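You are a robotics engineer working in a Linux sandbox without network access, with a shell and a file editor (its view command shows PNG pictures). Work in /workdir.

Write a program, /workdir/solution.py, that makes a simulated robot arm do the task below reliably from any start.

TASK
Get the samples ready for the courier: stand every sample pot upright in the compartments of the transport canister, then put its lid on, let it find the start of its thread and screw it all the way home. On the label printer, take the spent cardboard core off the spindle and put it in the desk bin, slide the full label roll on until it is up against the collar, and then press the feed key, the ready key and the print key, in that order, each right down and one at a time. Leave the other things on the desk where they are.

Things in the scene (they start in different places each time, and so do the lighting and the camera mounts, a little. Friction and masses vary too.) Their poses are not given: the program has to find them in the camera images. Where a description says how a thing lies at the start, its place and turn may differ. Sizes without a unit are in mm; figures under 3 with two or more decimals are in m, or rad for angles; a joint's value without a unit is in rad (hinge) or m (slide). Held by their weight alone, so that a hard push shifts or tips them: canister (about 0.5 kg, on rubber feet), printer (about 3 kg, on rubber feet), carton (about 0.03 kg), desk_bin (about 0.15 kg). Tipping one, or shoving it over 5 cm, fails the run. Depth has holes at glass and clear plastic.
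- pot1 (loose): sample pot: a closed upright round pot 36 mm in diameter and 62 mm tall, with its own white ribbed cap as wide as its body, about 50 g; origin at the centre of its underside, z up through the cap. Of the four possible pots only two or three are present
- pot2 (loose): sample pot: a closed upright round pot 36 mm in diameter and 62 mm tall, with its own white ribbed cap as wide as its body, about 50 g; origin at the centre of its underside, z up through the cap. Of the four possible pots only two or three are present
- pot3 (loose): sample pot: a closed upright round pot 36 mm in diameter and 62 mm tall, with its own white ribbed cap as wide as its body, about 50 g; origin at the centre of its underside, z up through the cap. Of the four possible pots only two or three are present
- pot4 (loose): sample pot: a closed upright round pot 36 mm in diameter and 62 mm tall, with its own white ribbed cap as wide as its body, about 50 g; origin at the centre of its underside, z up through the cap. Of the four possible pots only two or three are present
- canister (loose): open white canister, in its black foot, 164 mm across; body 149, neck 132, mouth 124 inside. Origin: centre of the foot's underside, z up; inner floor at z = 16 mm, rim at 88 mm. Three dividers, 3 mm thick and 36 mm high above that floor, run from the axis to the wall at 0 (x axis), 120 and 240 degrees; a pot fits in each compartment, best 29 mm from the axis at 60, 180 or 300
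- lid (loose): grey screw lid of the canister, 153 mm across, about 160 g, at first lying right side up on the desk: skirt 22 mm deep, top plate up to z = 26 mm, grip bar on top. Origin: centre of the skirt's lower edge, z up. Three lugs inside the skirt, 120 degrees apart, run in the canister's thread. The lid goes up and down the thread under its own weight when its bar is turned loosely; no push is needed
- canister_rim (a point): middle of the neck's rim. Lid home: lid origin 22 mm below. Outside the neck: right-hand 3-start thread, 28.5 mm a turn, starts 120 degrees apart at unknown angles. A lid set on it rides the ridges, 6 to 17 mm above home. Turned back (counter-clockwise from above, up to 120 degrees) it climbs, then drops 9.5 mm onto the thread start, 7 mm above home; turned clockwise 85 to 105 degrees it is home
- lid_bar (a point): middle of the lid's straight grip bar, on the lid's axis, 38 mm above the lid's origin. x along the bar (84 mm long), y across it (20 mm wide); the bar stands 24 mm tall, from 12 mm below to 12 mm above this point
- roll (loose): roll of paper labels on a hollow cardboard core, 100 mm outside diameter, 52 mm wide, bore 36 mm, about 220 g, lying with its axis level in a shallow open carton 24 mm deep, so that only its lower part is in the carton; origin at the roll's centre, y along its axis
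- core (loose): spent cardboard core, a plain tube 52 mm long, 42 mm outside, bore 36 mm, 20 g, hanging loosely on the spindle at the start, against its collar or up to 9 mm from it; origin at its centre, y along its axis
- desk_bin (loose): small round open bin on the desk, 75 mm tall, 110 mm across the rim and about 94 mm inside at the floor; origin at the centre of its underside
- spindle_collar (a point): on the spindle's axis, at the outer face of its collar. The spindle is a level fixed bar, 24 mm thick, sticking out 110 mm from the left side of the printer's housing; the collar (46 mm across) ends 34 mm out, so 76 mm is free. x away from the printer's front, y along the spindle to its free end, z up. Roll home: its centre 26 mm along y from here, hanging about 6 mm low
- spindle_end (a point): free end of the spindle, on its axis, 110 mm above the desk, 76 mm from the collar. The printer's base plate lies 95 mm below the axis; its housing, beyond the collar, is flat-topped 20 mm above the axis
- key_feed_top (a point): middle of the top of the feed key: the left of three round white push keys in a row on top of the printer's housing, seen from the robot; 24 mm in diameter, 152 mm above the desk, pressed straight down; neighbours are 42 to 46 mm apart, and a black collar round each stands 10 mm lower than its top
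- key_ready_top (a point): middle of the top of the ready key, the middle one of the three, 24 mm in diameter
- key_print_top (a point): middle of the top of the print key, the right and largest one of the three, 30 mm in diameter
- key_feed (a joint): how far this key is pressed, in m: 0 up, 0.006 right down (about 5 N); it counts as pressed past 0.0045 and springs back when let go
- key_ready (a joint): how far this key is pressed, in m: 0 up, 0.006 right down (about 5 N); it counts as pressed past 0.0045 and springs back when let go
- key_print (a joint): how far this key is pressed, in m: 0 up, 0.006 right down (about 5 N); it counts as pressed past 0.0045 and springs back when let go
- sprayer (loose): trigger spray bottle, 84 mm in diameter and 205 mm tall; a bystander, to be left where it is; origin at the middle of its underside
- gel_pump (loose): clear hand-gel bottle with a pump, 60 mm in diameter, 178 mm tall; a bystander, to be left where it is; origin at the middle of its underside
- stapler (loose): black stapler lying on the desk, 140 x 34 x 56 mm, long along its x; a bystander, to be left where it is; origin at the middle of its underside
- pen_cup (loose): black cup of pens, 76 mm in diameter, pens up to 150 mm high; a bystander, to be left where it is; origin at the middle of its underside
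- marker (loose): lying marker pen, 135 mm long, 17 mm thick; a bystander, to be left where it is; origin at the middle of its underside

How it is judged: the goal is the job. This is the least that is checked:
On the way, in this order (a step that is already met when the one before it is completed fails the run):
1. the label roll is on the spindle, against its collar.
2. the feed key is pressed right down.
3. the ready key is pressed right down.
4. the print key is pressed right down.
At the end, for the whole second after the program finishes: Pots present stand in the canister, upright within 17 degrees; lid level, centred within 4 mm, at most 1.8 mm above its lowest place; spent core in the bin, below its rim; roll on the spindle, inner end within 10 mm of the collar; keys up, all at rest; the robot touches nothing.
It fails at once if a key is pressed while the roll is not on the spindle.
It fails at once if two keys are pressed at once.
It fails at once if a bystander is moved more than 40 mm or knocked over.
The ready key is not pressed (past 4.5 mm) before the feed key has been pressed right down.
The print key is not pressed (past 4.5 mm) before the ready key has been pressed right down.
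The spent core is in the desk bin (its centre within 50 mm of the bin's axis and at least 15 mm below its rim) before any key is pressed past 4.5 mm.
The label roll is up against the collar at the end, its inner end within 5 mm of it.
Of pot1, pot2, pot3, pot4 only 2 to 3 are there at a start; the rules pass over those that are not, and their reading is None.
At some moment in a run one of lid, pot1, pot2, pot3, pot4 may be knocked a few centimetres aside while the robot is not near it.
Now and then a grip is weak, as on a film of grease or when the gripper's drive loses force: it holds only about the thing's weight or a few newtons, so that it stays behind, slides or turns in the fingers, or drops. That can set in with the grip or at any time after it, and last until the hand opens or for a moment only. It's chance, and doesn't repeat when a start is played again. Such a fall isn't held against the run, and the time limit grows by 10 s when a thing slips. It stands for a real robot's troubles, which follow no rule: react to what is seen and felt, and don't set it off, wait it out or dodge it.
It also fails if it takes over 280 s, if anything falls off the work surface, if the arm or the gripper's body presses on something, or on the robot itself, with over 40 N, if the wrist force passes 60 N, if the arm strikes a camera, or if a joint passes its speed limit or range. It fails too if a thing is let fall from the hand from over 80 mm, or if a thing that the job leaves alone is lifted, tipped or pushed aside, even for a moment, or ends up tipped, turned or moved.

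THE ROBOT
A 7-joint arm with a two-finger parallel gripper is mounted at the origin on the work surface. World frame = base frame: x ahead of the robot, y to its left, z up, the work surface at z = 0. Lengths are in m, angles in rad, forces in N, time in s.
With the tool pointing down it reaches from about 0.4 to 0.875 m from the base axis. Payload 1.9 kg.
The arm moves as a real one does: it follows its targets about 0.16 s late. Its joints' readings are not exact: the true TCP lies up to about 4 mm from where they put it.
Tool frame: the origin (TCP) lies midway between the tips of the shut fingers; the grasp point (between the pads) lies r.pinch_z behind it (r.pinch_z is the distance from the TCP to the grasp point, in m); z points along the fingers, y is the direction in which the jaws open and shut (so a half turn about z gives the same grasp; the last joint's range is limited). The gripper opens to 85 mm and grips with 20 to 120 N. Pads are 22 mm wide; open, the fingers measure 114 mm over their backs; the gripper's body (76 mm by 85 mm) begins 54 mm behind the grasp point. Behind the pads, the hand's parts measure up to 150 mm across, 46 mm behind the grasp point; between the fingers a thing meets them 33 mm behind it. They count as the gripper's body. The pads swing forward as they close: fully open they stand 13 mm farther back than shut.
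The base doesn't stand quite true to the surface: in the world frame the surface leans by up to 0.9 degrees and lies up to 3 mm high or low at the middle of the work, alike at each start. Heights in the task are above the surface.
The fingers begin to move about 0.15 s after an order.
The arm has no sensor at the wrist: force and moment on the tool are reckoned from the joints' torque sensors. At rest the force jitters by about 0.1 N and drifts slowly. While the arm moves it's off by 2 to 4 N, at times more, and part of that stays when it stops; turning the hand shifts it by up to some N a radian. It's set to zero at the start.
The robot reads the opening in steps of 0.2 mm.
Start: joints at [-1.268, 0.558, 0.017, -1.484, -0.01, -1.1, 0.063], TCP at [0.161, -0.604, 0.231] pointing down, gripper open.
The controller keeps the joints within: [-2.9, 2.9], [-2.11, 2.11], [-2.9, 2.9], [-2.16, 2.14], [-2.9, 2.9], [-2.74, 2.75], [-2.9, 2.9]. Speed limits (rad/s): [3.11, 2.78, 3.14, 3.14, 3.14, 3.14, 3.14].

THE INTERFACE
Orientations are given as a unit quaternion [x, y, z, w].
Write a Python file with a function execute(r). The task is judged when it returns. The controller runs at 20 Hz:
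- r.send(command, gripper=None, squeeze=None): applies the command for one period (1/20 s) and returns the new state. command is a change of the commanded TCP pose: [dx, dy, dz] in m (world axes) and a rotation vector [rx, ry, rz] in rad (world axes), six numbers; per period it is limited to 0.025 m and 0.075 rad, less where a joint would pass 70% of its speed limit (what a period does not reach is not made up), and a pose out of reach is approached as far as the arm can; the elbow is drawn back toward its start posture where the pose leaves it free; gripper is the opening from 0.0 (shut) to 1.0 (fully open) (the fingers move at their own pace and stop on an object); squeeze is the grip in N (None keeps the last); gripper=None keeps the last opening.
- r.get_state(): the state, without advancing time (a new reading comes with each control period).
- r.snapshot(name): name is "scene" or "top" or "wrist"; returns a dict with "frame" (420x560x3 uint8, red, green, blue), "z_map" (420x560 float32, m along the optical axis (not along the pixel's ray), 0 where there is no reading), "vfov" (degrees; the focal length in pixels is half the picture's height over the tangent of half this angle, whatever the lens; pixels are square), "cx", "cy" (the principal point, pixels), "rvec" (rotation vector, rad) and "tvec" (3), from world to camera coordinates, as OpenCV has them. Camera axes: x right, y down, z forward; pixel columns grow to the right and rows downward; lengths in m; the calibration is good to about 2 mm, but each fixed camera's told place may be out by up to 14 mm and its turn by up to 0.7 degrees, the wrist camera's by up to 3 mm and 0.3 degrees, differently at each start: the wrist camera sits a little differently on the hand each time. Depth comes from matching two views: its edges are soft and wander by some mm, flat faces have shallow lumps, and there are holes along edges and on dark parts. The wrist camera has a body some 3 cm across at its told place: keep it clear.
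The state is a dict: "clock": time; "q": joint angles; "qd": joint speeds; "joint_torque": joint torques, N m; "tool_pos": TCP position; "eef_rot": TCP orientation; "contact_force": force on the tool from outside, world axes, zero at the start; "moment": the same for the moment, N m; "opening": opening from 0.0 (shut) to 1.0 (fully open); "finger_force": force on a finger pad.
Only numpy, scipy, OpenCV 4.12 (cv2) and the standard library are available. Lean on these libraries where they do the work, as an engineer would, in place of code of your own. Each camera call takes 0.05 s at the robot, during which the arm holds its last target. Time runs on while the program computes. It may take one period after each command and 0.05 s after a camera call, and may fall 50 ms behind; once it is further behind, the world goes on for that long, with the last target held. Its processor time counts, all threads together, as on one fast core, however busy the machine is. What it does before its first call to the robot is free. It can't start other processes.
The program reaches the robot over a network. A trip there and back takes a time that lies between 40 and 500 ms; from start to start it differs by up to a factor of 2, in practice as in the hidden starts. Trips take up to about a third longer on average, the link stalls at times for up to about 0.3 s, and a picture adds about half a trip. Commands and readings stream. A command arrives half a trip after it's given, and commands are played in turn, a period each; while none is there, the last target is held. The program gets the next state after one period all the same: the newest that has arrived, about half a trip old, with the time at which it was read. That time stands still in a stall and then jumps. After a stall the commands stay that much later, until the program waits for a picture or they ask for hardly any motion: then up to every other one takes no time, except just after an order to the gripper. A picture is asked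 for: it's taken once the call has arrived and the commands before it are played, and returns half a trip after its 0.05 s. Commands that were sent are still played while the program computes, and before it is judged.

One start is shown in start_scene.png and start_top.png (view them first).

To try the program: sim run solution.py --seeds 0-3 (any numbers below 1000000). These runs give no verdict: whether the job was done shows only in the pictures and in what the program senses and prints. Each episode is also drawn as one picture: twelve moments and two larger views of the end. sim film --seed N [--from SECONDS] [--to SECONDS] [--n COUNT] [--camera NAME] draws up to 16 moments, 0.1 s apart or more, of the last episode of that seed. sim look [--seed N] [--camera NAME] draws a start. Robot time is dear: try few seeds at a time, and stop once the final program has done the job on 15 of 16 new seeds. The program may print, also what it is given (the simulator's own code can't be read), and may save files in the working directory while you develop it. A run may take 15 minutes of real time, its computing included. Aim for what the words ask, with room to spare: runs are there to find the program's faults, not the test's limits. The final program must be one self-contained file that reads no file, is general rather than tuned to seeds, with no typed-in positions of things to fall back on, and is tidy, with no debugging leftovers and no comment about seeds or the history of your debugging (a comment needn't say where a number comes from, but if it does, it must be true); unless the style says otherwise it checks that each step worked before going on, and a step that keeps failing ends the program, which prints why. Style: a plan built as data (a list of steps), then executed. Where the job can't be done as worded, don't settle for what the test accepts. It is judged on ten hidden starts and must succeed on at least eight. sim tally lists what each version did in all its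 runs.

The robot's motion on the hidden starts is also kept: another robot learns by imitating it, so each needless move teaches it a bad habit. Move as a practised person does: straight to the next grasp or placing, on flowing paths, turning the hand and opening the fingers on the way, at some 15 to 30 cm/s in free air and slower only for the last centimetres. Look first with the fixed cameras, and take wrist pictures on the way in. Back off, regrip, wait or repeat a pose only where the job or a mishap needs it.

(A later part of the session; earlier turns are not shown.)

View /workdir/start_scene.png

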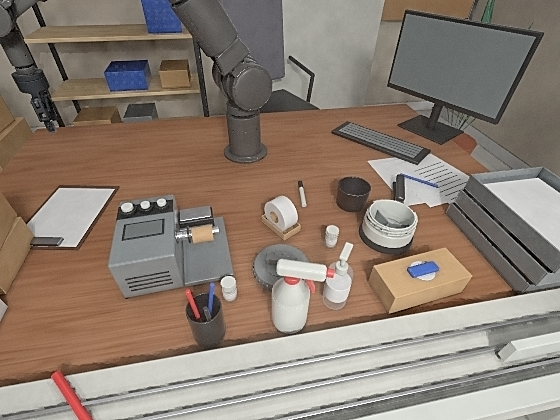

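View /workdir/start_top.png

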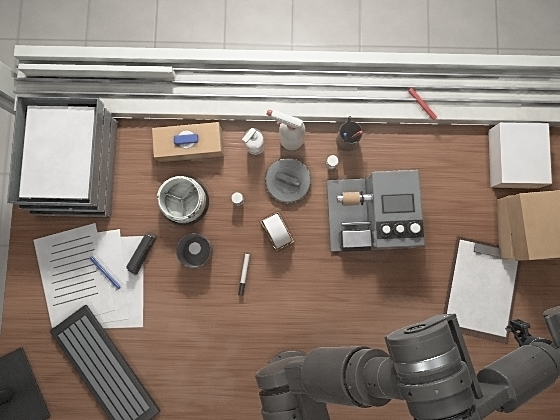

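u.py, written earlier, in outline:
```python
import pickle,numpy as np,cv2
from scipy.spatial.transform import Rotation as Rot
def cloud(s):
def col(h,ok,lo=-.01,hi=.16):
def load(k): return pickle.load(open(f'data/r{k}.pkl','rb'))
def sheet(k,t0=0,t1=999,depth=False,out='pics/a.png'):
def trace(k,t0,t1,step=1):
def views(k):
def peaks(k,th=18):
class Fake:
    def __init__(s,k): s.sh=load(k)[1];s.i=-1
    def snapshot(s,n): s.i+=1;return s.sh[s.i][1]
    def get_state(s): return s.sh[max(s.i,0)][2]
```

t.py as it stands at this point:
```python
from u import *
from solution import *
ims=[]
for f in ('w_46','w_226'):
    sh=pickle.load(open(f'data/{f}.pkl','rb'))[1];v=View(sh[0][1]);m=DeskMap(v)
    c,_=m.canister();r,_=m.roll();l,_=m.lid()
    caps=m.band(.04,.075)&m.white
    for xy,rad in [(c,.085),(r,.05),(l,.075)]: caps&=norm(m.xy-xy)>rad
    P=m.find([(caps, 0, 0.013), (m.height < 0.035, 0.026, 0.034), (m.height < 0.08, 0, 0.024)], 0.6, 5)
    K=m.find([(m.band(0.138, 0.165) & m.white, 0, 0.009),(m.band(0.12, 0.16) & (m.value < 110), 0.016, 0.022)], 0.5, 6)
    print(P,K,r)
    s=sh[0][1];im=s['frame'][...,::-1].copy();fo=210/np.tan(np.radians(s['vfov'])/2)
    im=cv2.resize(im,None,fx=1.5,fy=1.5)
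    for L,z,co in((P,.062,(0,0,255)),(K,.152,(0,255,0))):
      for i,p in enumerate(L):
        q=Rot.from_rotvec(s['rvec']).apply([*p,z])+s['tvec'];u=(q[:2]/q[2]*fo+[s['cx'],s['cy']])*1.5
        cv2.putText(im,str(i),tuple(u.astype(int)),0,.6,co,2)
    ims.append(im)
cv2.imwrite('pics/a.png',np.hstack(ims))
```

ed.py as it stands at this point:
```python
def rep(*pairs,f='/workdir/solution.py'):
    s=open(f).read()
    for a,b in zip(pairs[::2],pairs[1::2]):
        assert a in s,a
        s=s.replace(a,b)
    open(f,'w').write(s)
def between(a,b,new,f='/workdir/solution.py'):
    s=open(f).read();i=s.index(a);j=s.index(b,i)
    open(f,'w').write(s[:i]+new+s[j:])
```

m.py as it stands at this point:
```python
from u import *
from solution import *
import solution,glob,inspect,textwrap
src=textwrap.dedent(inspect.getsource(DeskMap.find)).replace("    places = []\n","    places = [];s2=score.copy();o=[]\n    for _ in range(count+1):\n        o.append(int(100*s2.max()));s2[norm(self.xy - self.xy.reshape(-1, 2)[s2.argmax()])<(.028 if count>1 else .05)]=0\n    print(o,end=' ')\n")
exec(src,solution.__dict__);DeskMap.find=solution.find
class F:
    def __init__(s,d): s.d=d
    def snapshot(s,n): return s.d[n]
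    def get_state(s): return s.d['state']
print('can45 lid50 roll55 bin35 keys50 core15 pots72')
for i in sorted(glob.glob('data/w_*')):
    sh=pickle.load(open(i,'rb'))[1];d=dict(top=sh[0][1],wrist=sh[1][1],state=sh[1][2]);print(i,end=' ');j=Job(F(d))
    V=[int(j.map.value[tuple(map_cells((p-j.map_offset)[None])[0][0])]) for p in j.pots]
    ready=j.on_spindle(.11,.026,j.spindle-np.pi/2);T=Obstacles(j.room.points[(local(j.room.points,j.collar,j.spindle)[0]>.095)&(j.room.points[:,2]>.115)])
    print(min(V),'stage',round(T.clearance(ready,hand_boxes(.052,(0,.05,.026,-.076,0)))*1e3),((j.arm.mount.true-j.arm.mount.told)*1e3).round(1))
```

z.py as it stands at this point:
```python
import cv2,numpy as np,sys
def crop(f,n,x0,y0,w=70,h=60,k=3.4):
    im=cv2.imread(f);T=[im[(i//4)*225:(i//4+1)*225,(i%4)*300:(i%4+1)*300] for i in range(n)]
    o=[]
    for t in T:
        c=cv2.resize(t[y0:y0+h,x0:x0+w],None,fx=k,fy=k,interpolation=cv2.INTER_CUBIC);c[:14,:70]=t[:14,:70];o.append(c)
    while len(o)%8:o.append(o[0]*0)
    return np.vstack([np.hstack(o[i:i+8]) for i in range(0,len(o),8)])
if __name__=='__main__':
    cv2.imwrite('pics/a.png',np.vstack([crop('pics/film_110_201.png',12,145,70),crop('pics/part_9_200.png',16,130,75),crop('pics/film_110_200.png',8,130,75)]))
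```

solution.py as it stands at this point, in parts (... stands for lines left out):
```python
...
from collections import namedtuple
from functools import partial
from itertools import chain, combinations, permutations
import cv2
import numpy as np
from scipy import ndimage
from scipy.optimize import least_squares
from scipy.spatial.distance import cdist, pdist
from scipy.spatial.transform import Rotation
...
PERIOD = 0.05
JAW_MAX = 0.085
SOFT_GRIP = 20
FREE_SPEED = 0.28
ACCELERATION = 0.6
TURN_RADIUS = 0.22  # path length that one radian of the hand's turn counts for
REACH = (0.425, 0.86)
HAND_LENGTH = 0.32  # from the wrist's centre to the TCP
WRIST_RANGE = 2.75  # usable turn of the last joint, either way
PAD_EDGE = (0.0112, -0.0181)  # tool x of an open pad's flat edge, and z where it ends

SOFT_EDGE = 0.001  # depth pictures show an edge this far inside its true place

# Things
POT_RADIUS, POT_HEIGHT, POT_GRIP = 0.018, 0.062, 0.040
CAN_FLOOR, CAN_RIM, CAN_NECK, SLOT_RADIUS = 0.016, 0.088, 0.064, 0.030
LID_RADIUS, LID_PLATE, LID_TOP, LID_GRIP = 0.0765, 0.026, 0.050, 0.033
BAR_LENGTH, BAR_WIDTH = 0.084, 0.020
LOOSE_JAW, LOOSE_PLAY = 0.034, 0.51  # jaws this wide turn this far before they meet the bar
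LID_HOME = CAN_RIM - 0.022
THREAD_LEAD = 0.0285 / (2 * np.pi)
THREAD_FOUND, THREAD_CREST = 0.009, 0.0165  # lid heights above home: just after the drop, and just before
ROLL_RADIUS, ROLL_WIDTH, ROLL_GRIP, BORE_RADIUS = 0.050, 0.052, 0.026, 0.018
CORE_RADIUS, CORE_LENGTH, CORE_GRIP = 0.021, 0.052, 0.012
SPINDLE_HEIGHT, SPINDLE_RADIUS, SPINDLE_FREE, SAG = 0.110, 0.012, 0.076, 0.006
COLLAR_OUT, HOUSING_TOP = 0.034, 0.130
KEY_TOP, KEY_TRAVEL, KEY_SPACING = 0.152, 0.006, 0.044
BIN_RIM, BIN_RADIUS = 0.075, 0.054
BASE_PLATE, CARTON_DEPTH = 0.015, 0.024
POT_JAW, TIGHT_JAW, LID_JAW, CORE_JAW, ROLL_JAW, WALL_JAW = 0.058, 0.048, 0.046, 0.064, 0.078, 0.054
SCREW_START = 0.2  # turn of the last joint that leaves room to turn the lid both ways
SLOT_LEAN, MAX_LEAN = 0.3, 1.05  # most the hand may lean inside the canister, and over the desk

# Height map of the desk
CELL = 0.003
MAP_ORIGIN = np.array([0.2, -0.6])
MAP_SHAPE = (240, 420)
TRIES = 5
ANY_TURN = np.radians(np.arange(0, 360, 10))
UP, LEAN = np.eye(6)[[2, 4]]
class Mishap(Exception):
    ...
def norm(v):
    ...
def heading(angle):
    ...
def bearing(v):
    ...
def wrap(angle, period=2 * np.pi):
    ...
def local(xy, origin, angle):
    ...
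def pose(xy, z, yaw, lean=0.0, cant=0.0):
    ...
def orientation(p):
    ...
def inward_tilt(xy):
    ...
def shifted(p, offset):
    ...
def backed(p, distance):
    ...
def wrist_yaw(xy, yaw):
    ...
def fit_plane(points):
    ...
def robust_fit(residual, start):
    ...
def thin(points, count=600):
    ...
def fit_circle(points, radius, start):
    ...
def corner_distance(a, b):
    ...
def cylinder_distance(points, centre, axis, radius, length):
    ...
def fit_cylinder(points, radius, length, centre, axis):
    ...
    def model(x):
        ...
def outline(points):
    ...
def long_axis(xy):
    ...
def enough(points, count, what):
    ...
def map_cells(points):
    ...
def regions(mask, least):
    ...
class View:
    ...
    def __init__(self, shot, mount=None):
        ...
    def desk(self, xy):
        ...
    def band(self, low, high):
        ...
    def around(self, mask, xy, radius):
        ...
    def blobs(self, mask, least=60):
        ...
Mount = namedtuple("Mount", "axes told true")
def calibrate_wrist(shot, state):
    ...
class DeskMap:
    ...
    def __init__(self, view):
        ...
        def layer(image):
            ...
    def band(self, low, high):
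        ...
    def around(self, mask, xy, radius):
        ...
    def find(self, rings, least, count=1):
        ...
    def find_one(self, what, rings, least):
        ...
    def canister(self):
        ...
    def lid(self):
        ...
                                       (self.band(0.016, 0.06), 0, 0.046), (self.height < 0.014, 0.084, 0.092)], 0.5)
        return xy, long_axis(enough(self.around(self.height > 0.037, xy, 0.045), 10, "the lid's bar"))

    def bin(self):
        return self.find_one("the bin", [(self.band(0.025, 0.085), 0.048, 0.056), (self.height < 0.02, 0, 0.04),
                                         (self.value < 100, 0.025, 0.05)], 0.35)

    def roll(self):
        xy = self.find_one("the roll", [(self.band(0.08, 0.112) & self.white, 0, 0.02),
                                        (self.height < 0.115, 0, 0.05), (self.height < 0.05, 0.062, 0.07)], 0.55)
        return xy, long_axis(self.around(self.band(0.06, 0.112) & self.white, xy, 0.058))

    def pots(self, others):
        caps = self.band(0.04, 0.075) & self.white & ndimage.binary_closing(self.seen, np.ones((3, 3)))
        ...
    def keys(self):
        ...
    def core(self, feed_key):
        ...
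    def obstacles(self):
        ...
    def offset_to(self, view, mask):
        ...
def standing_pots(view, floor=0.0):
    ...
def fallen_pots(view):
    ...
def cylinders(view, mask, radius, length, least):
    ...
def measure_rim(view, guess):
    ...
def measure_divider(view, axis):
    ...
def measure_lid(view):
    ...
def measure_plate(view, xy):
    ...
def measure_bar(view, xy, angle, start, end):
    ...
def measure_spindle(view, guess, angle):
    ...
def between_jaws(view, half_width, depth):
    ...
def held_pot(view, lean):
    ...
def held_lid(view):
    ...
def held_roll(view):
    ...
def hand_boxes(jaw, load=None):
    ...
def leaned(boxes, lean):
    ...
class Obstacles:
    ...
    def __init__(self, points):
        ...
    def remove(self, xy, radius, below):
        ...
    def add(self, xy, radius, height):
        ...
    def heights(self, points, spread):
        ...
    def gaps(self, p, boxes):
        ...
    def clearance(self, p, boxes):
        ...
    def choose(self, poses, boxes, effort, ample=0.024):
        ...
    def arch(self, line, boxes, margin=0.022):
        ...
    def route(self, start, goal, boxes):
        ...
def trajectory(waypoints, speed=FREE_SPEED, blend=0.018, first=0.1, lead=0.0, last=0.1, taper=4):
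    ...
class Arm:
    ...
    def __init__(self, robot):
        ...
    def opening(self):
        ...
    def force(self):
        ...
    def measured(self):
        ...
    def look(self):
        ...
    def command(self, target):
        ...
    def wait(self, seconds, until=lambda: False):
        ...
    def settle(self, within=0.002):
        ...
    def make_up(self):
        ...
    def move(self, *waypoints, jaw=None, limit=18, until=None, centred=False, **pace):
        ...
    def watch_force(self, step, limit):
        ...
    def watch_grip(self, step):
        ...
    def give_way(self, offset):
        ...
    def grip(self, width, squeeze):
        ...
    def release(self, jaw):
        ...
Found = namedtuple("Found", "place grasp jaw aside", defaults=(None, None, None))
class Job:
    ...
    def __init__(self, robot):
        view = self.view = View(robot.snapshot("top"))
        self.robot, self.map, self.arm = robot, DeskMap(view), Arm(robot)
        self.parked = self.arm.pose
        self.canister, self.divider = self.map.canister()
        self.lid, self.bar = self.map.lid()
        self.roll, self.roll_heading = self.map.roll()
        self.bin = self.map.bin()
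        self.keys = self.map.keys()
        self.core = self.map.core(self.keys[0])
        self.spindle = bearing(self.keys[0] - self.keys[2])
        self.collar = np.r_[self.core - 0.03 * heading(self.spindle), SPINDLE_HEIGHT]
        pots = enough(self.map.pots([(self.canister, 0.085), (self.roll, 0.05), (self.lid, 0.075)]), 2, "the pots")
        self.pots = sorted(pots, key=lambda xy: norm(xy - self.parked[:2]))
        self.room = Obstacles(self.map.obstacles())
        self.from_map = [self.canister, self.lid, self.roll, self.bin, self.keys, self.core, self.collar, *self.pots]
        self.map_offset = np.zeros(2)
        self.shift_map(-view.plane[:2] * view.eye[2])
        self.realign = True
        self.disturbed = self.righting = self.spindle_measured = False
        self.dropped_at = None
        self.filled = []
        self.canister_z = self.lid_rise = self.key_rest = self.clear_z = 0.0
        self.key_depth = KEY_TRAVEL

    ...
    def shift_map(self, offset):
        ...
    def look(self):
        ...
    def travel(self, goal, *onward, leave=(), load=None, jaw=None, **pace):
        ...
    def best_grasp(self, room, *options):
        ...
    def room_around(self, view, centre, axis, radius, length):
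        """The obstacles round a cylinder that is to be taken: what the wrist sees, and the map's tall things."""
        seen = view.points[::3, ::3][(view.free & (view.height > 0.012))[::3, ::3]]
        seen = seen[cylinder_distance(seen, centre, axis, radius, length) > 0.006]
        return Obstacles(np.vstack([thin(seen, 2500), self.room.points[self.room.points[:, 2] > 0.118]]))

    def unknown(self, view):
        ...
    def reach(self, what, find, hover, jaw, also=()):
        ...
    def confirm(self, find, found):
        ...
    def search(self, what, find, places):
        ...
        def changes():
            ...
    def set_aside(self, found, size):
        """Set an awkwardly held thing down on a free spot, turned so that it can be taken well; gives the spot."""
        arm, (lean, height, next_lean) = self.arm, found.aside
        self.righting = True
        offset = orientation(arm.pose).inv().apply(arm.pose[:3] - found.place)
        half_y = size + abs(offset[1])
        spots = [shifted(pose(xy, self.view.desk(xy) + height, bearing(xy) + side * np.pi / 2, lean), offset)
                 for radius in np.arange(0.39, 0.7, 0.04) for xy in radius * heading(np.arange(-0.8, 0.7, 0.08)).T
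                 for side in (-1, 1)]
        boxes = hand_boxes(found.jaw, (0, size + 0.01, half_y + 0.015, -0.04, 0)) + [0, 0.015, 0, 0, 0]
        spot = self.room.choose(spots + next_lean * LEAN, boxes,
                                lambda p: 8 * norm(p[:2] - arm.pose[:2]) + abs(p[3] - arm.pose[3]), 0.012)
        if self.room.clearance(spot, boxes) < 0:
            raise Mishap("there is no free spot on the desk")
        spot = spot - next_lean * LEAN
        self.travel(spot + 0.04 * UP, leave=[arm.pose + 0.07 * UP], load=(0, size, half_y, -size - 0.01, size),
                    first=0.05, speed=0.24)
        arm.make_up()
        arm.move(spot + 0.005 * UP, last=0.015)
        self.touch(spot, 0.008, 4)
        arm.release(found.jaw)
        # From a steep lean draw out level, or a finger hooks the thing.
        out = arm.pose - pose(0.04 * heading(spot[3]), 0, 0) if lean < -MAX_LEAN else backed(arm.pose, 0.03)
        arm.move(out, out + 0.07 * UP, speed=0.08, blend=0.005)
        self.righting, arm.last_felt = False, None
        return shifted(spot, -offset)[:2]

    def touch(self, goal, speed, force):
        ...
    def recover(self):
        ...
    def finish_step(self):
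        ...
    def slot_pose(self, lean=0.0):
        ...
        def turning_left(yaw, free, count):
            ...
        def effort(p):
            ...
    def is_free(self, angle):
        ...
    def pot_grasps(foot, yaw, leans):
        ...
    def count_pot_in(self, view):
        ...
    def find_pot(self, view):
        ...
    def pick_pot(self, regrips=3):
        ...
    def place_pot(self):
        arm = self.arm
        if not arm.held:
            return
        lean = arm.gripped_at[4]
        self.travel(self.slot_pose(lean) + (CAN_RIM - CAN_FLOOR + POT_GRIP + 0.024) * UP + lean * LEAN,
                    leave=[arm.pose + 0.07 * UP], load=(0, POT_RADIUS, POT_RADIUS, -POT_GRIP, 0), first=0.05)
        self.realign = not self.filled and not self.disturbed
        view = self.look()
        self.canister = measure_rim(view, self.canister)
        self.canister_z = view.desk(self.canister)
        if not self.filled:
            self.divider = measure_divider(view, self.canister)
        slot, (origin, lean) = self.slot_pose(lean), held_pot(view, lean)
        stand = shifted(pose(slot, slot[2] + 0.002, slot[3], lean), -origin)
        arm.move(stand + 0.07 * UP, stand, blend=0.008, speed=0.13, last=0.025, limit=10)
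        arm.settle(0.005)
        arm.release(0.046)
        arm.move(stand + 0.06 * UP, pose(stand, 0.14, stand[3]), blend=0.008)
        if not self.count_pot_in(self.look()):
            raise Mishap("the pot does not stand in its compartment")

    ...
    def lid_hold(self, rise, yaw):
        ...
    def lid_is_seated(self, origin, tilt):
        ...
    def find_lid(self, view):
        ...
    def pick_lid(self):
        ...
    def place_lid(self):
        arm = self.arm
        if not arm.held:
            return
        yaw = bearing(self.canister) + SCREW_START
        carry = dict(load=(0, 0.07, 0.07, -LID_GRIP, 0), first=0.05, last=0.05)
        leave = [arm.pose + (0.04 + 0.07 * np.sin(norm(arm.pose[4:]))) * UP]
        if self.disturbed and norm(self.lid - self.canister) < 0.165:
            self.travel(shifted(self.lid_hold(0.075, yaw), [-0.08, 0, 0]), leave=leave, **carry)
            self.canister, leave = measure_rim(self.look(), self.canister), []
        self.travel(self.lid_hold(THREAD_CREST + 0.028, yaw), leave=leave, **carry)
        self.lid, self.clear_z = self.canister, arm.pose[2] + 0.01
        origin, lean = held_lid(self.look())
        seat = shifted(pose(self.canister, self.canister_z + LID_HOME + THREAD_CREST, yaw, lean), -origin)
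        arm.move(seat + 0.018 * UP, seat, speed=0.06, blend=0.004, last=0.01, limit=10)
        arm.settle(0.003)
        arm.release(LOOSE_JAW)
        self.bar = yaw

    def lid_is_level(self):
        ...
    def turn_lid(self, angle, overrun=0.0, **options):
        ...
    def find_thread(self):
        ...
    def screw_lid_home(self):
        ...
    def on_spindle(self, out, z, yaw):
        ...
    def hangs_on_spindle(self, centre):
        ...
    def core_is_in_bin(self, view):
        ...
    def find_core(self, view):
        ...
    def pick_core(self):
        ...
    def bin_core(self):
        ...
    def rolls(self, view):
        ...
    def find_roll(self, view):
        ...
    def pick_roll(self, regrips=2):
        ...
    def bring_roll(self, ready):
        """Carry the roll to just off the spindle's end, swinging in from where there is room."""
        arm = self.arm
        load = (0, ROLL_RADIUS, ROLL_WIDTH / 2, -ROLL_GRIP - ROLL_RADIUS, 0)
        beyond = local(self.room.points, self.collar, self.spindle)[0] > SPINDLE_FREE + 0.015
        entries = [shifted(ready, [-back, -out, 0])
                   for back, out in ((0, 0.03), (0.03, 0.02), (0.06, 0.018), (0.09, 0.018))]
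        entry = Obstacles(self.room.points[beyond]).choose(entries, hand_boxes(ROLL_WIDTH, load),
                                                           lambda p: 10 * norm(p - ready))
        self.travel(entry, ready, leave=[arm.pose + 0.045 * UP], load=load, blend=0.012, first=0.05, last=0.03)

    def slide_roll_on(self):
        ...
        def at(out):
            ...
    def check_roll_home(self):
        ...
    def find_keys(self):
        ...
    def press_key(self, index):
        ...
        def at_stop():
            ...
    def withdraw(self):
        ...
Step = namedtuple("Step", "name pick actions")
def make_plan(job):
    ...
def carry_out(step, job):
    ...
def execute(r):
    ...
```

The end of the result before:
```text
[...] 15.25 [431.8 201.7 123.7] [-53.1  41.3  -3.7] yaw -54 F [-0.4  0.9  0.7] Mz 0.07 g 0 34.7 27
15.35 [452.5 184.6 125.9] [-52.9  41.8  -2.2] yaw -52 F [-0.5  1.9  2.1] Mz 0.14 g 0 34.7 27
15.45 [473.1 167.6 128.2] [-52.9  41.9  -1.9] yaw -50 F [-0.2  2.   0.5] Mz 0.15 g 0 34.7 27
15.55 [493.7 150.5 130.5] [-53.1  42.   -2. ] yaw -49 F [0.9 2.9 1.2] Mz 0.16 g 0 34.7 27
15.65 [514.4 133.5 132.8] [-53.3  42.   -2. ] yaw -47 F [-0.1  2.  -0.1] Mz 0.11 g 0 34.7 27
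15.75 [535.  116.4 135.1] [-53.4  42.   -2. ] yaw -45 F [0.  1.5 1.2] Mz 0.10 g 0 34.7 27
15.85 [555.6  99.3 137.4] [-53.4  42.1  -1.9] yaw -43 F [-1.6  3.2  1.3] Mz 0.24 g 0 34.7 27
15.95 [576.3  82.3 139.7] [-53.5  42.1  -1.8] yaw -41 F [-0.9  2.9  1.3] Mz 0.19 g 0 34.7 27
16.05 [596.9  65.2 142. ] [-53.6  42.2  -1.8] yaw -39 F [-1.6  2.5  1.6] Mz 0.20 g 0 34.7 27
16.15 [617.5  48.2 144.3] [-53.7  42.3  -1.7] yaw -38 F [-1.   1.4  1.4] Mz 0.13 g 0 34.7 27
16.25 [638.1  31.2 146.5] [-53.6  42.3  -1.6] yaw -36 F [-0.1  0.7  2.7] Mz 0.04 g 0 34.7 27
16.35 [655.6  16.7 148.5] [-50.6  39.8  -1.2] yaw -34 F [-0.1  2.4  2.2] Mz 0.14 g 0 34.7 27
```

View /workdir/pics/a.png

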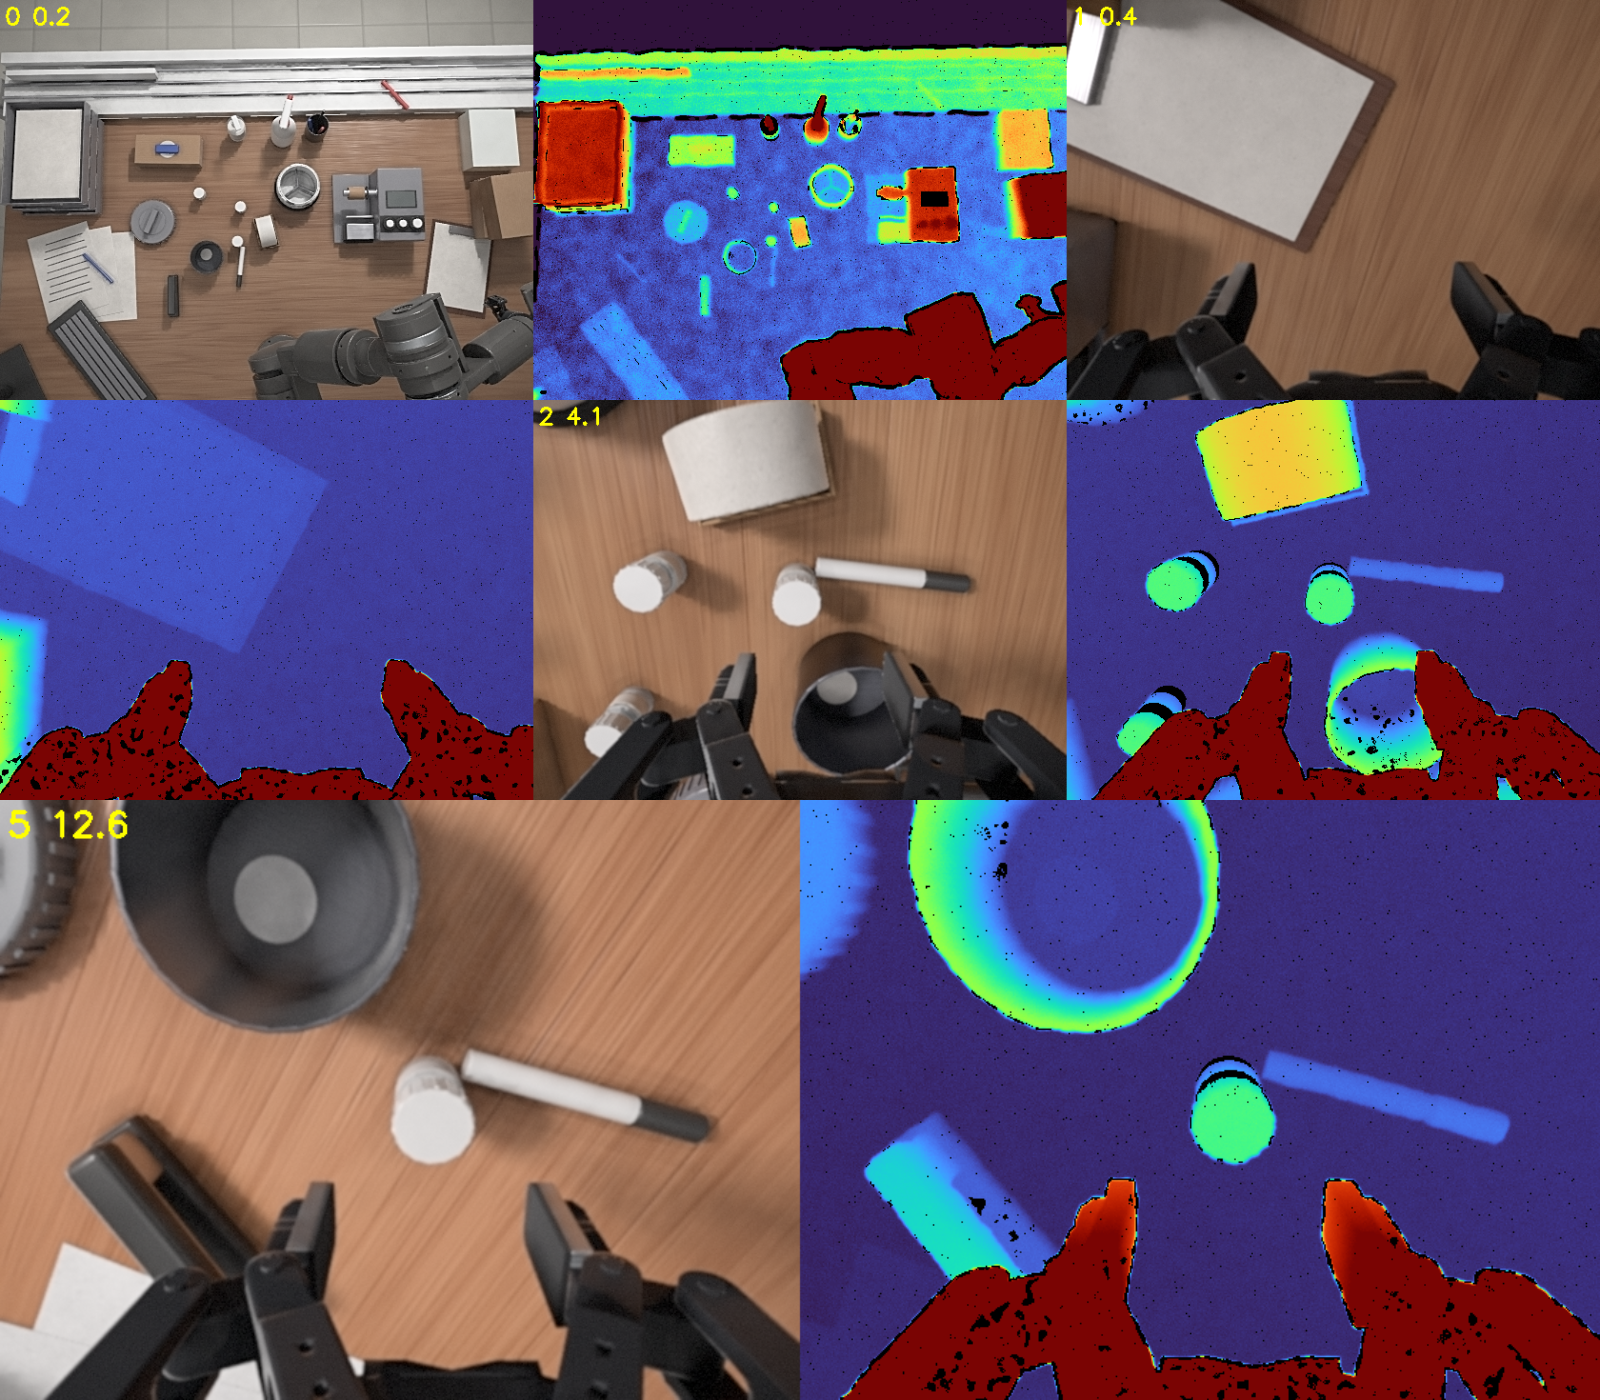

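```bash
cd /workdir && cat > t.py <<'E'
from u import *
import sys
def lifts(k):
    L=load(k)[0];was=False
    for i,(p,g,s) in enumerate(L):
        h=g==0 and s['finger_force']>10 and s['opening']>.15
        if g>0: was=False
        if h and not was:
            was=True;P=np.array([l[2]['tool_pos'] for l in L[i:i+40]]);D=P-P[0];r=P[0,:2]/np.linalg.norm(P[0,:2]);t=np.array([-r[1],r[0]])
            o=[]
            for z in (.003,.01,.018,.03):
                j=np.argmax(D[:,2]>z);o.append('%5.1f/%4.1f'%(D[j,:2]@r*1e3,D[j,:2]@t*1e3))
            Q=np.array([l[2]['tool_pos'] for l in L[i-25:i]])-P[0];Q=Q[Q[:,2]<.025]
            print(k,'t%.0f r%.2f w%.0f'%(s['clock'],np.linalg.norm(P[0,:2]),s['opening']*85),*o,' down %.1f'%(np.linalg.norm(Q[:,:2],axis=1).max()*1e3))
for k in sys.argv[1:]: lifts(k)
E
python3 t.py 6885 4247 6831 2362 6017
cat > t2.py <<'E'
from u import *
from solution import *
import glob
ims=[]
for f in sorted(glob.glob('data/w_*'))[:25]:
    sh=pickle.load(open(f,'rb'))[1];m=DeskMap(View(sh[0][1]));O=m.obstacles()
    def ring(c,r):
        d=O[:,:2]-c;k=np.abs(norm(d)-r)<.012;a=(bearing(d[k])//.5).astype(int);return int(1e3*min(O[k,2][a==i].max() for i in set(a)))
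    dark=(m.value<45)&(m.xy[...,0]>.62)&(m.height>.03)&(np.abs(m.xy[...,1])<.4)
    c=m.find([(dark,0,.038)],.1)[0];k=norm(O[:,:2]-c)<.06
    print(f,'bin',ring(m.bin(),.054),'can',ring(m.canister()[0],.064),'cup',c.round(2),(np.percentile(O[k,2],[50,90,100])*1e3).round())
E
python3 t2.py
```

```text
6885 t6 r0.43 w35  -5.8/-0.3  -7.3/-0.3  -7.0/ 0.0  -5.7/ 0.7  down 5.4
6885 t13 r0.54 w35  -5.3/-0.3  -5.5/-0.3  -2.9/-0.4  -1.9/-0.6  down 0.3
4247 t6 r0.56 w35  -3.5/-0.2  -2.8/-0.1  -1.9/-0.2  -0.9/-0.3  down 2.3
4247 t14 r0.43 w35  -4.9/-0.3  -6.1/-0.2  -4.7/ 0.6  -4.3/ 0.9  down 0.3
6831 t5 r0.42 w35  -2.9/ 0.0  -6.1/ 0.4  -6.9/ 0.9  -5.5/ 1.6  down 0.7
6831 t13 r0.57 w35  -2.5/ 0.0  -2.0/-0.0  -0.3/ 0.1   0.7/ 0.3  down 1.3
6831 t21 r0.70 w19  -4.5/ 0.2  -2.9/ 0.2  -1.9/ 0.2  -1.0/ 0.1  down 1.7
6831 t37 r0.68 w40  -4.0/ 6.3 -25.3/80.8 -29.4/81.4 -32.2/81.9  down 0.8
6831 t48 r0.54 w51  -4.6/ 0.1  -3.6/-0.0  -1.0/-0.7   0.2/-1.1  down 2.8
6831 t51 r0.54 w51  -5.2/-0.1  -5.6/-0.2  -2.6/-0.6  -1.1/-0.7  down 0.2
6831 t55 r0.54 w51  -4.3/ 0.1  -5.7/ 0.5  -3.8/ 0.9  -1.8/ 0.6  down 0.5
2362 t5 r0.44 w35  -6.0/-0.5  -5.1/-0.4  -3.1/ 0.1  -2.5/ 0.2  down 2.3
2362 t16 r0.71 w35  -0.8/ 0.4  -1.1/ 0.2  -0.8/ 0.1  -0.6/-0.1  down 0.3
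2362 t24 r0.68 w35  -0.8/ 0.1  -1.8/-0.0  -4.1/-0.4  -5.1/-0.7  down 0.9
2362 t32 r0.68 w19  -2.0/ 0.2  -4.3/ 0.1  -5.7/-0.0  -6.0/-0.0  down 0.6
2362 t46 r0.69 w40  -8.7/15.3 -34.0/79.3 -37.7/83.0 -41.6/86.5  down 0.5
2362 t56 r0.42 w51  -6.0/-0.2  -7.6/ 0.1  -5.8/ 1.0  -4.4/ 0.6  down 5.2
6017 t5 r0.70 w35  -3.6/ 0.2  -5.8/ 0.1  -5.0/ 0.1  -3.7/ 0.0  down 1.0
6017 t12 r0.42 w35  -4.1/ 0.1  -6.2/ 0.5  -6.9/ 0.6  -5.5/ 0.5  down 0.6
6017 t22 r0.73 w35  -1.3/ 0.4  -1.7/-0.1  -1.6/-0.6  -0.7/-2.1  down 0.3
6017 t34 r0.69 w20  -4.4/ 0.0  -5.4/-0.2  -5.1/-0.7  -5.1/-1.9  down 0.3
6017 t48 r0.63 w40  -5.1/ 6.7 -38.6/79.9 -45.7/87.4 -57.4/97.0  down 0.5
6017 t58 r0.49 w51  -3.7/ 0.8  -5.6/ 0.6  -1.0/ 0.4  -1.0/ 0.4  down 1.7
data/w_-10.pkl bin 35 can 70 cup [ 0.82 -0.14] [ 60. 106. 135.]
Traceback (most recent call last):
  File "/workdir/t2.py", line 10, in <module>
    c=m.find([(dark,0,.038)],.1)[0];k=norm(O[:,:2]-c)<.06
      ~~~~~~~~~~~~~~~~~~~~~~~~~~^^^
IndexError: list index out of range
```

```bash
cd /workdir && sed -i 's/m.value<45/m.value<70/; s/\],.1)\[0\]/],.01)[0]/' t2.py && cat >> t2.py <<'E'
    if len(ims)<8:
        H=Obstacles(O).heights(m.xy,2)[150:,80:340][::-1,::-1];a=col(H,H>0,0,.22)
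        ims.append(cv2.resize(np.hstack([a,cv2.cvtColor(m.value[150:,80:340][::-1,::-1].astype(np.uint8),cv2.COLOR_GRAY2BGR)]),None,fx=1.8,fy=1.8,interpolation=0))
cv2.imwrite('pics/a.png',np.hstack([np.vstack(ims[:4]),np.vstack(ims[4:])]))
E
python3 t2.py
```

View /workdir/pics/a.png

```text
data/w_-10.pkl bin 35 can 70 cup [ 0.81 -0.14] [ 65. 107. 135.]
data/w_-19.pkl bin 20 can 73 cup [ 0.77 -0.15] [ 68. 108. 135.]
data/w_-25.pkl bin 28 can 71 cup [ 0.8  -0.15] [ 64. 100. 126.]
data/w_-76.pkl bin 16 can 68 cup [ 0.79 -0.17] [ 62. 101. 135.]
data/w_121.pkl bin 38 can 69 cup [ 0.78 -0.18] [ 58.  90. 135.]
data/w_127.pkl bin 33 can 72 cup [ 0.82 -0.11] [ 62. 100. 135.]
data/w_133.pkl bin 16 can 65 cup [ 0.77 -0.13] [ 66. 125. 135.]
data/w_136.pkl bin 32 can 75 cup [ 0.76 -0.16] [ 68. 103. 135.]
data/w_226.pkl bin 26 can 74 cup [ 0.78 -0.2 ] [ 76. 135. 135.]
data/w_241.pkl bin 32 can 73 cup [ 0.8 -0.1] [ 61.  93. 135.]
data/w_319.pkl bin 30 can 71 cup [ 0.76 -0.17] [ 58. 104. 135.]
data/w_343.pkl bin 31 can 72 cup [ 0.78 -0.17] [ 66. 108. 135.]
data/w_349.pkl bin 29 can 68 cup [ 0.78 -0.17] [ 69. 107. 135.]
data/w_361.pkl bin 29 can 73 cup [ 0.81 -0.17] [ 63. 105. 135.]
data/w_388.pkl bin 29 can 73 cup [ 0.8  -0.19] [ 69. 105. 135.]
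data/w_397.pkl bin 33 can 72 cup [ 0.81 -0.11] [ 66.  87. 135.]
data/w_40.pkl bin 35 can 73 cup [ 0.82 -0.19] [ 65. 107. 135.]
data/w_424.pkl bin 31 can 73 cup [ 0.78 -0.16] [ 64. 127. 135.]
data/w_43.pkl bin 26 can 71 cup [ 0.8  -0.15] [ 64. 118. 135.]
data/w_445.pkl bin 27 can 67 cup [ 0.78 -0.12] [ 74. 135. 135.]
data/w_46.pkl bin 35 can 71 cup [ 0.83 -0.15] [ 65. 112. 135.]
data/w_67.pkl bin 33 can 70 cup [ 0.78 -0.13] [ 66. 107. 135.]
data/w_7.pkl bin 26 can 74 cup [ 0.8  -0.14] [ 68. 104. 135.]
data/w_76.pkl bin 32 can 70 cup [ 0.74 -0.12] [ 66. 101. 135.]
data/w_79.pkl bin 33 can 72 cup [ 0.81 -0.15] [ 62.  99. 135.]
```

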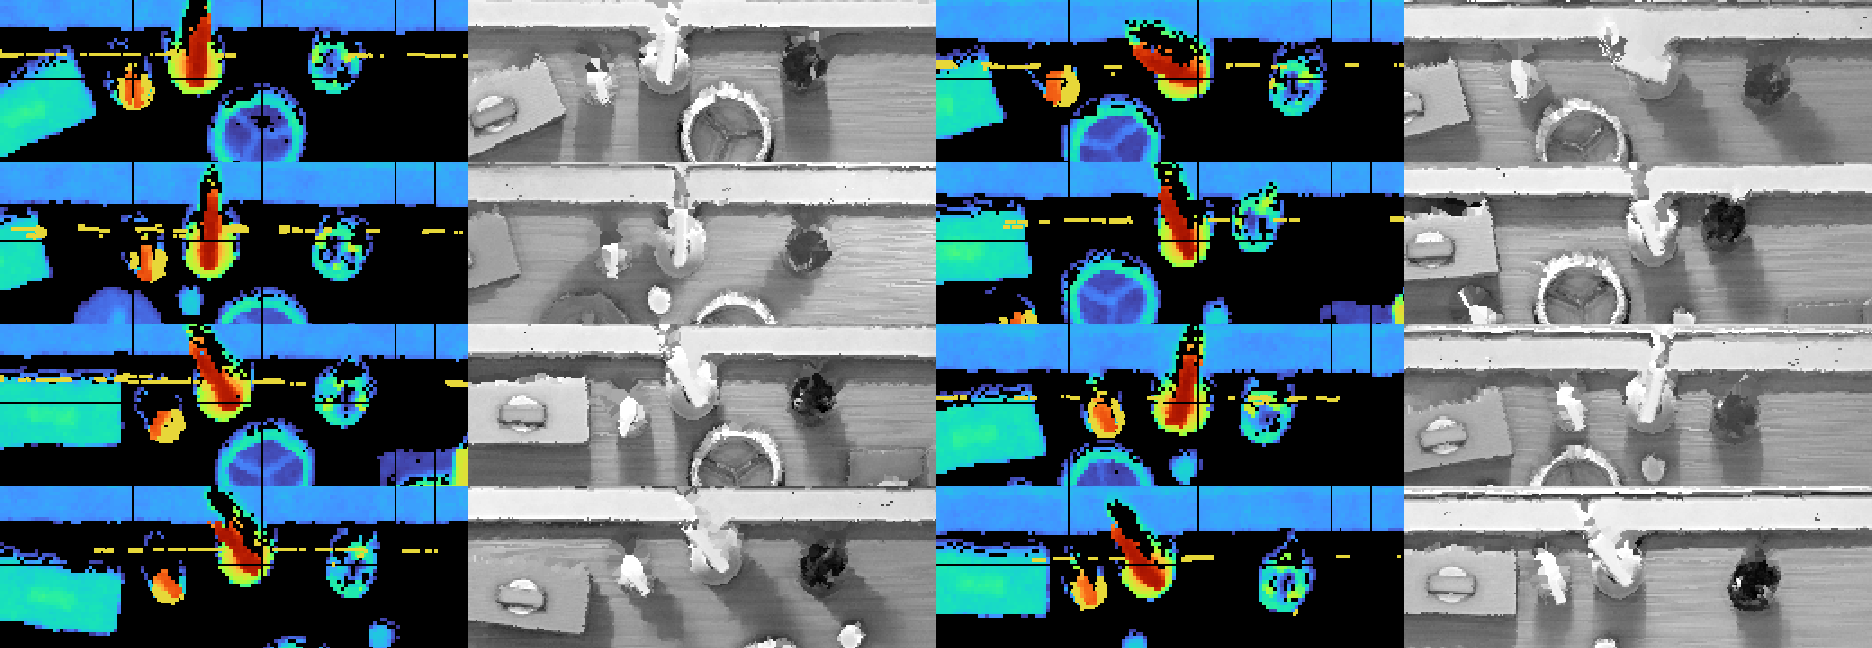

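```bash
cd /workdir && cp solution.py data/v23.py && python3 - <<'E'
from ed import *
rep("    def roll(self):\n",'''    def pen_cups(self):
        return self.find([(self.band(0.04, 0.16) & (self.value < 100), 0.022, 0.036),
                          (self.height < 0.04, 0.056, 0.066)], 0.45)

    def roll(self):
''',
"""        self.room = Obstacles(self.map.obstacles())
""","""        self.room = Obstacles(self.map.obstacles())
        # Thin rims and pens read too low from afar, so these things are entered at their true size.
        self.room.add(self.canister, CAN_NECK + 0.004, CAN_RIM)
        self.room.add(self.bin, BIN_RADIUS + 0.004, BIN_RIM)
        for xy in pots:
            self.room.add(xy, POT_RADIUS, POT_HEIGHT)
        for xy in self.map.pen_cups():
            self.room.add(xy, CUP_RADIUS, PENS_TOP)
        self.neighbours = self.room
""",
"BIN_RIM, BIN_RADIUS = 0.075, 0.054\n","BIN_RIM, BIN_RADIUS = 0.075, 0.054\nCUP_RADIUS, PENS_TOP = 0.038, 0.150\n",
"PAD_EDGE =","LIFT_STRAY = 0.006  # the hand strays this far toward the base as it starts to rise\nPAD_EDGE =",
"        return Obstacles(np.vstack([thin(seen, 2500), self.room.points[self.room.points[:, 2] > 0.118]]))\n",
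'''        self.neighbours = Obstacles(np.vstack([thin(seen, 2500), self.room.points[self.room.points[:, 2] > 0.118]]))
        return self.neighbours

    def lift_off(self, height, radius=0.0):
        """Waypoints that lift the held thing, making up for the hand's stray and edging away from close neighbours."""
        start = self.arm.pose
        stray = -LIFT_STRAY * heading(bearing(start))
        near = self.neighbours.points[:, :2] - start[:2]
        near = near[norm(near) < radius + 0.02]
        offsets = np.mgrid[-0.006:0.006:9j, -0.006:0.006:9j].reshape(2, -1).T
        gap = np.minimum(cdist(offsets, near), cdist(offsets + stray, near)).min(axis=1, initial=radius + 0.012)
        offset = offsets[np.argmin(norm(offsets + stray / 2) - 2 * gap)]
        return [start + pose(offset, z, 0) for z in (0.008, height)]
''',
"self.travel(spot + 0.04 * UP, leave=[arm.pose + 0.07 * UP],","self.travel(spot + 0.04 * UP, leave=self.lift_off(0.07, size),",
"leave=[arm.pose + 0.07 * UP], load=(0, POT_RADIUS, POT_RADIUS, -POT_GRIP, 0), first=0.05)","leave=self.lift_off(0.07, POT_RADIUS), load=(0, POT_RADIUS, POT_RADIUS, -POT_GRIP, 0), first=0.05)",
"leave = [arm.pose + (0.04 + 0.07 * np.sin(norm(arm.pose[4:]))) * UP]","leave = self.lift_off(0.04 + 0.07 * np.sin(norm(arm.pose[4:])), LID_RADIUS)",
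"leave=[arm.pose + 0.045 * UP]","leave=self.lift_off(0.045)")
E
python3 m.py
```

```text
can45 lid50 roll55 bin35 keys50 core15 pots72
data/w_-10.pkl [97, 24] [100, 21] [100, 30] [81, 18] [100, 97, 94, 45, 36, 33, 31] [60, 3] [98, 96, 37, 37] [78, 43] 224 stage 100 [-3.4 -0.1 -2.8]
data/w_-19.pkl [87, 23] [99, 35] [100, 25] [85, 15] [100, 100, 92, 23, 20, 19, 19] [64, 3] [99, 99, 99, 38] [51, 32] 215 stage 100 [-3.1  1.6 -1.6]
data/w_-25.pkl [88, 23] [99, 26] [100, 39] [91, 21] [98, 98, 90, 45, 37, 28, 26] [64, 10] [99, 99, 40, 38] [76, 37] 219 stage 100 [ 0.5 -1.  -0.4]
data/w_-76.pkl [90, 21] [99, 30] [100, 32] [70, 27] [100, 96, 85, 46, 45, 28, 27] [66, 11] [99, 99, 99, 49] [85, 37] 218 stage 100 [-0.6 -0.8 -2.8]
data/w_121.pkl [88, 20] [100, 23] [100, 29] [86, 21] [100, 98, 97, 56, 48, 48, 28] [56, 6] [99, 99, 99, 47] [80, 42] 203 stage 100 [ 0.9  0.3 -1.4]
data/w_127.pkl [87, 24] [99, 26] [100, 25] [88, 25] [98, 96, 84, 16, 14, 13, 13] [65, 4] [99, 99, 99, 41] [73, 44] 204 stage 100 [-1.1 -1.7 -1.8]
data/w_133.pkl [95, 24] [99, 22] [100, 30] [85, 22] [100, 98, 93, 52, 48, 27, 25] [66, 4] [99, 99, 99, 38] [74, 58] 167 stage 100 [ 0.5 -0.4 -3.1]
data/w_136.pkl [94, 22] [99, 25] [100, 34] [89, 18] [100, 100, 98, 34, 34, 25, 25] [63, 1] [99, 99, 99, 39] [81, 39] 222 stage 100 [ 0.5  0.9 -1.6]
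data/w_226.pkl [91, 23] [100, 22] [100, 33] [86, 17] [100, 100, 93, 92, 43, 35, 23] [68, 2] [99, 99, 46, 38] [72, 40] 227 stage 100 [ 0.2 -0.3 -0.8]
data/w_241.pkl [96, 24] [99, 22] [100, 36] [81, 28] [98, 96, 93, 10, 9, 8, 8] [68, 10] [99, 99, 38, 38] [79, 57] 220 stage 100 [ 0.5 -1.3 -1.9]
data/w_319.pkl [92, 24] [100, 22] [100, 20] [85, 23] [100, 95, 89, 59, 50, 29, 28] [60, 21] [99, 99, 99, 39] [67, 39] 194 stage 100 [-1.7 -2.6 -1.4]
data/w_343.pkl [92, 22] [100, 22] [100, 37] [89, 24] [100, 98, 90, 47, 42, 27, 25] [49, 24] [99, 99, 99, 48] [75, 36] 214 stage 100 [ 0.7  0.  -0.3]
data/w_349.pkl [94, 22] [99, 22] [100, 21] [77, 29] [100, 100, 93, 47, 46, 29, 27] [62, 0] [99, 99, 38, 38] [76, 42] 217 stage 100 [-1.1  1.1 -2.3]
data/w_361.pkl [96, 28] [99, 20] [100, 39] [94, 29] [97, 96, 96, 53, 52, 32, 31] [50, 2] [99, 99, 40, 37] [46, 37] 231 stage 78 [-1.4 -0.3 -0.2]
data/w_388.pkl [92, 22] [100, 22] [100, 24] [82, 30] [100, 96, 94, 55, 52, 40, 32] [45, 14] [99, 99, 99, 39] [64, 36] 215 stage 100 [ 0.2  0.  -3. ]
data/w_397.pkl [89, 24] [99, 22] [100, 28] [83, 24] [100, 97, 92, 32, 18, 17, 13] [60, 15] [99, 99, 52, 38] [73, 38] 218 stage 100 [-0.4  0.4 -1.8]
data/w_40.pkl [86, 22] [98, 33] [100, 26] [87, 16] [100, 100, 90, 24, 21, 19, 17] [72, 8] [99, 98, 39, 38] [81, 49] 224 stage 100 [-2.2  0.5 -3.5]
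data/w_424.pkl [96, 20] [99, 22] [100, 31] [83, 20] [100, 100, 89, 45, 43, 27, 25] [54, 8] [99, 99, 98, 39] [80, 39] 221 stage 87 [-1.8  0.1 -3.5]
data/w_43.pkl [88, 24] [99, 21] [100, 31] [73, 25] [100, 98, 93, 54, 45, 30, 27] [58, 2] [99, 99, 40, 37] [88, 43] 224 stage 100 [-0.2 -0.5 -0.5]
data/w_445.pkl [96, 22] [99, 21] [100, 20] [71, 14] [98, 96, 93, 44, 25, 19, 17] [60, 5] [99, 99, 40, 39] [66, 35] 227 stage 100 [ 0.5  2.1 -2. ]
data/w_46.pkl [93, 26] [99, 22] [100, 30] [86, 15] [100, 100, 92, 21, 16, 15, 12] [45, 11] [99, 99, 99, 39] [61, 40] 208 stage 100 [-1.4 -2.5 -1.7]
data/w_67.pkl [90, 23] [99, 23] [100, 37] [85, 19] [100, 98, 95, 20, 18, 17, 16] [55, 7] [99, 99, 99, 39] [82, 51] 156 stage 100 [ 2.  -0.6 -0.5]
data/w_7.pkl [91, 22] [100, 23] [100, 35] [74, 27] [98, 98, 95, 30, 26, 20, 19] [72, 27] [99, 99, 99, 40] [69, 40] 195 stage 100 [-1.5  0.1 -3.1]
data/w_76.pkl [88, 22] [99, 29] [100, 38] [80, 26] [100, 100, 92, 48, 48, 30, 26] [63, 2] [99, 99, 99, 50] [86, 38] 150 stage 100 [-2.6 -1.9 -0.7]
data/w_79.pkl [94, 24] [99, 21] [100, 17] [84, 21] [100, 100, 95, 51, 43, 32, 26] [61, 2] [99, 99, 47, 39] [60, 54] 218 stage 100 [-1.3  1.4 -2.7]
```

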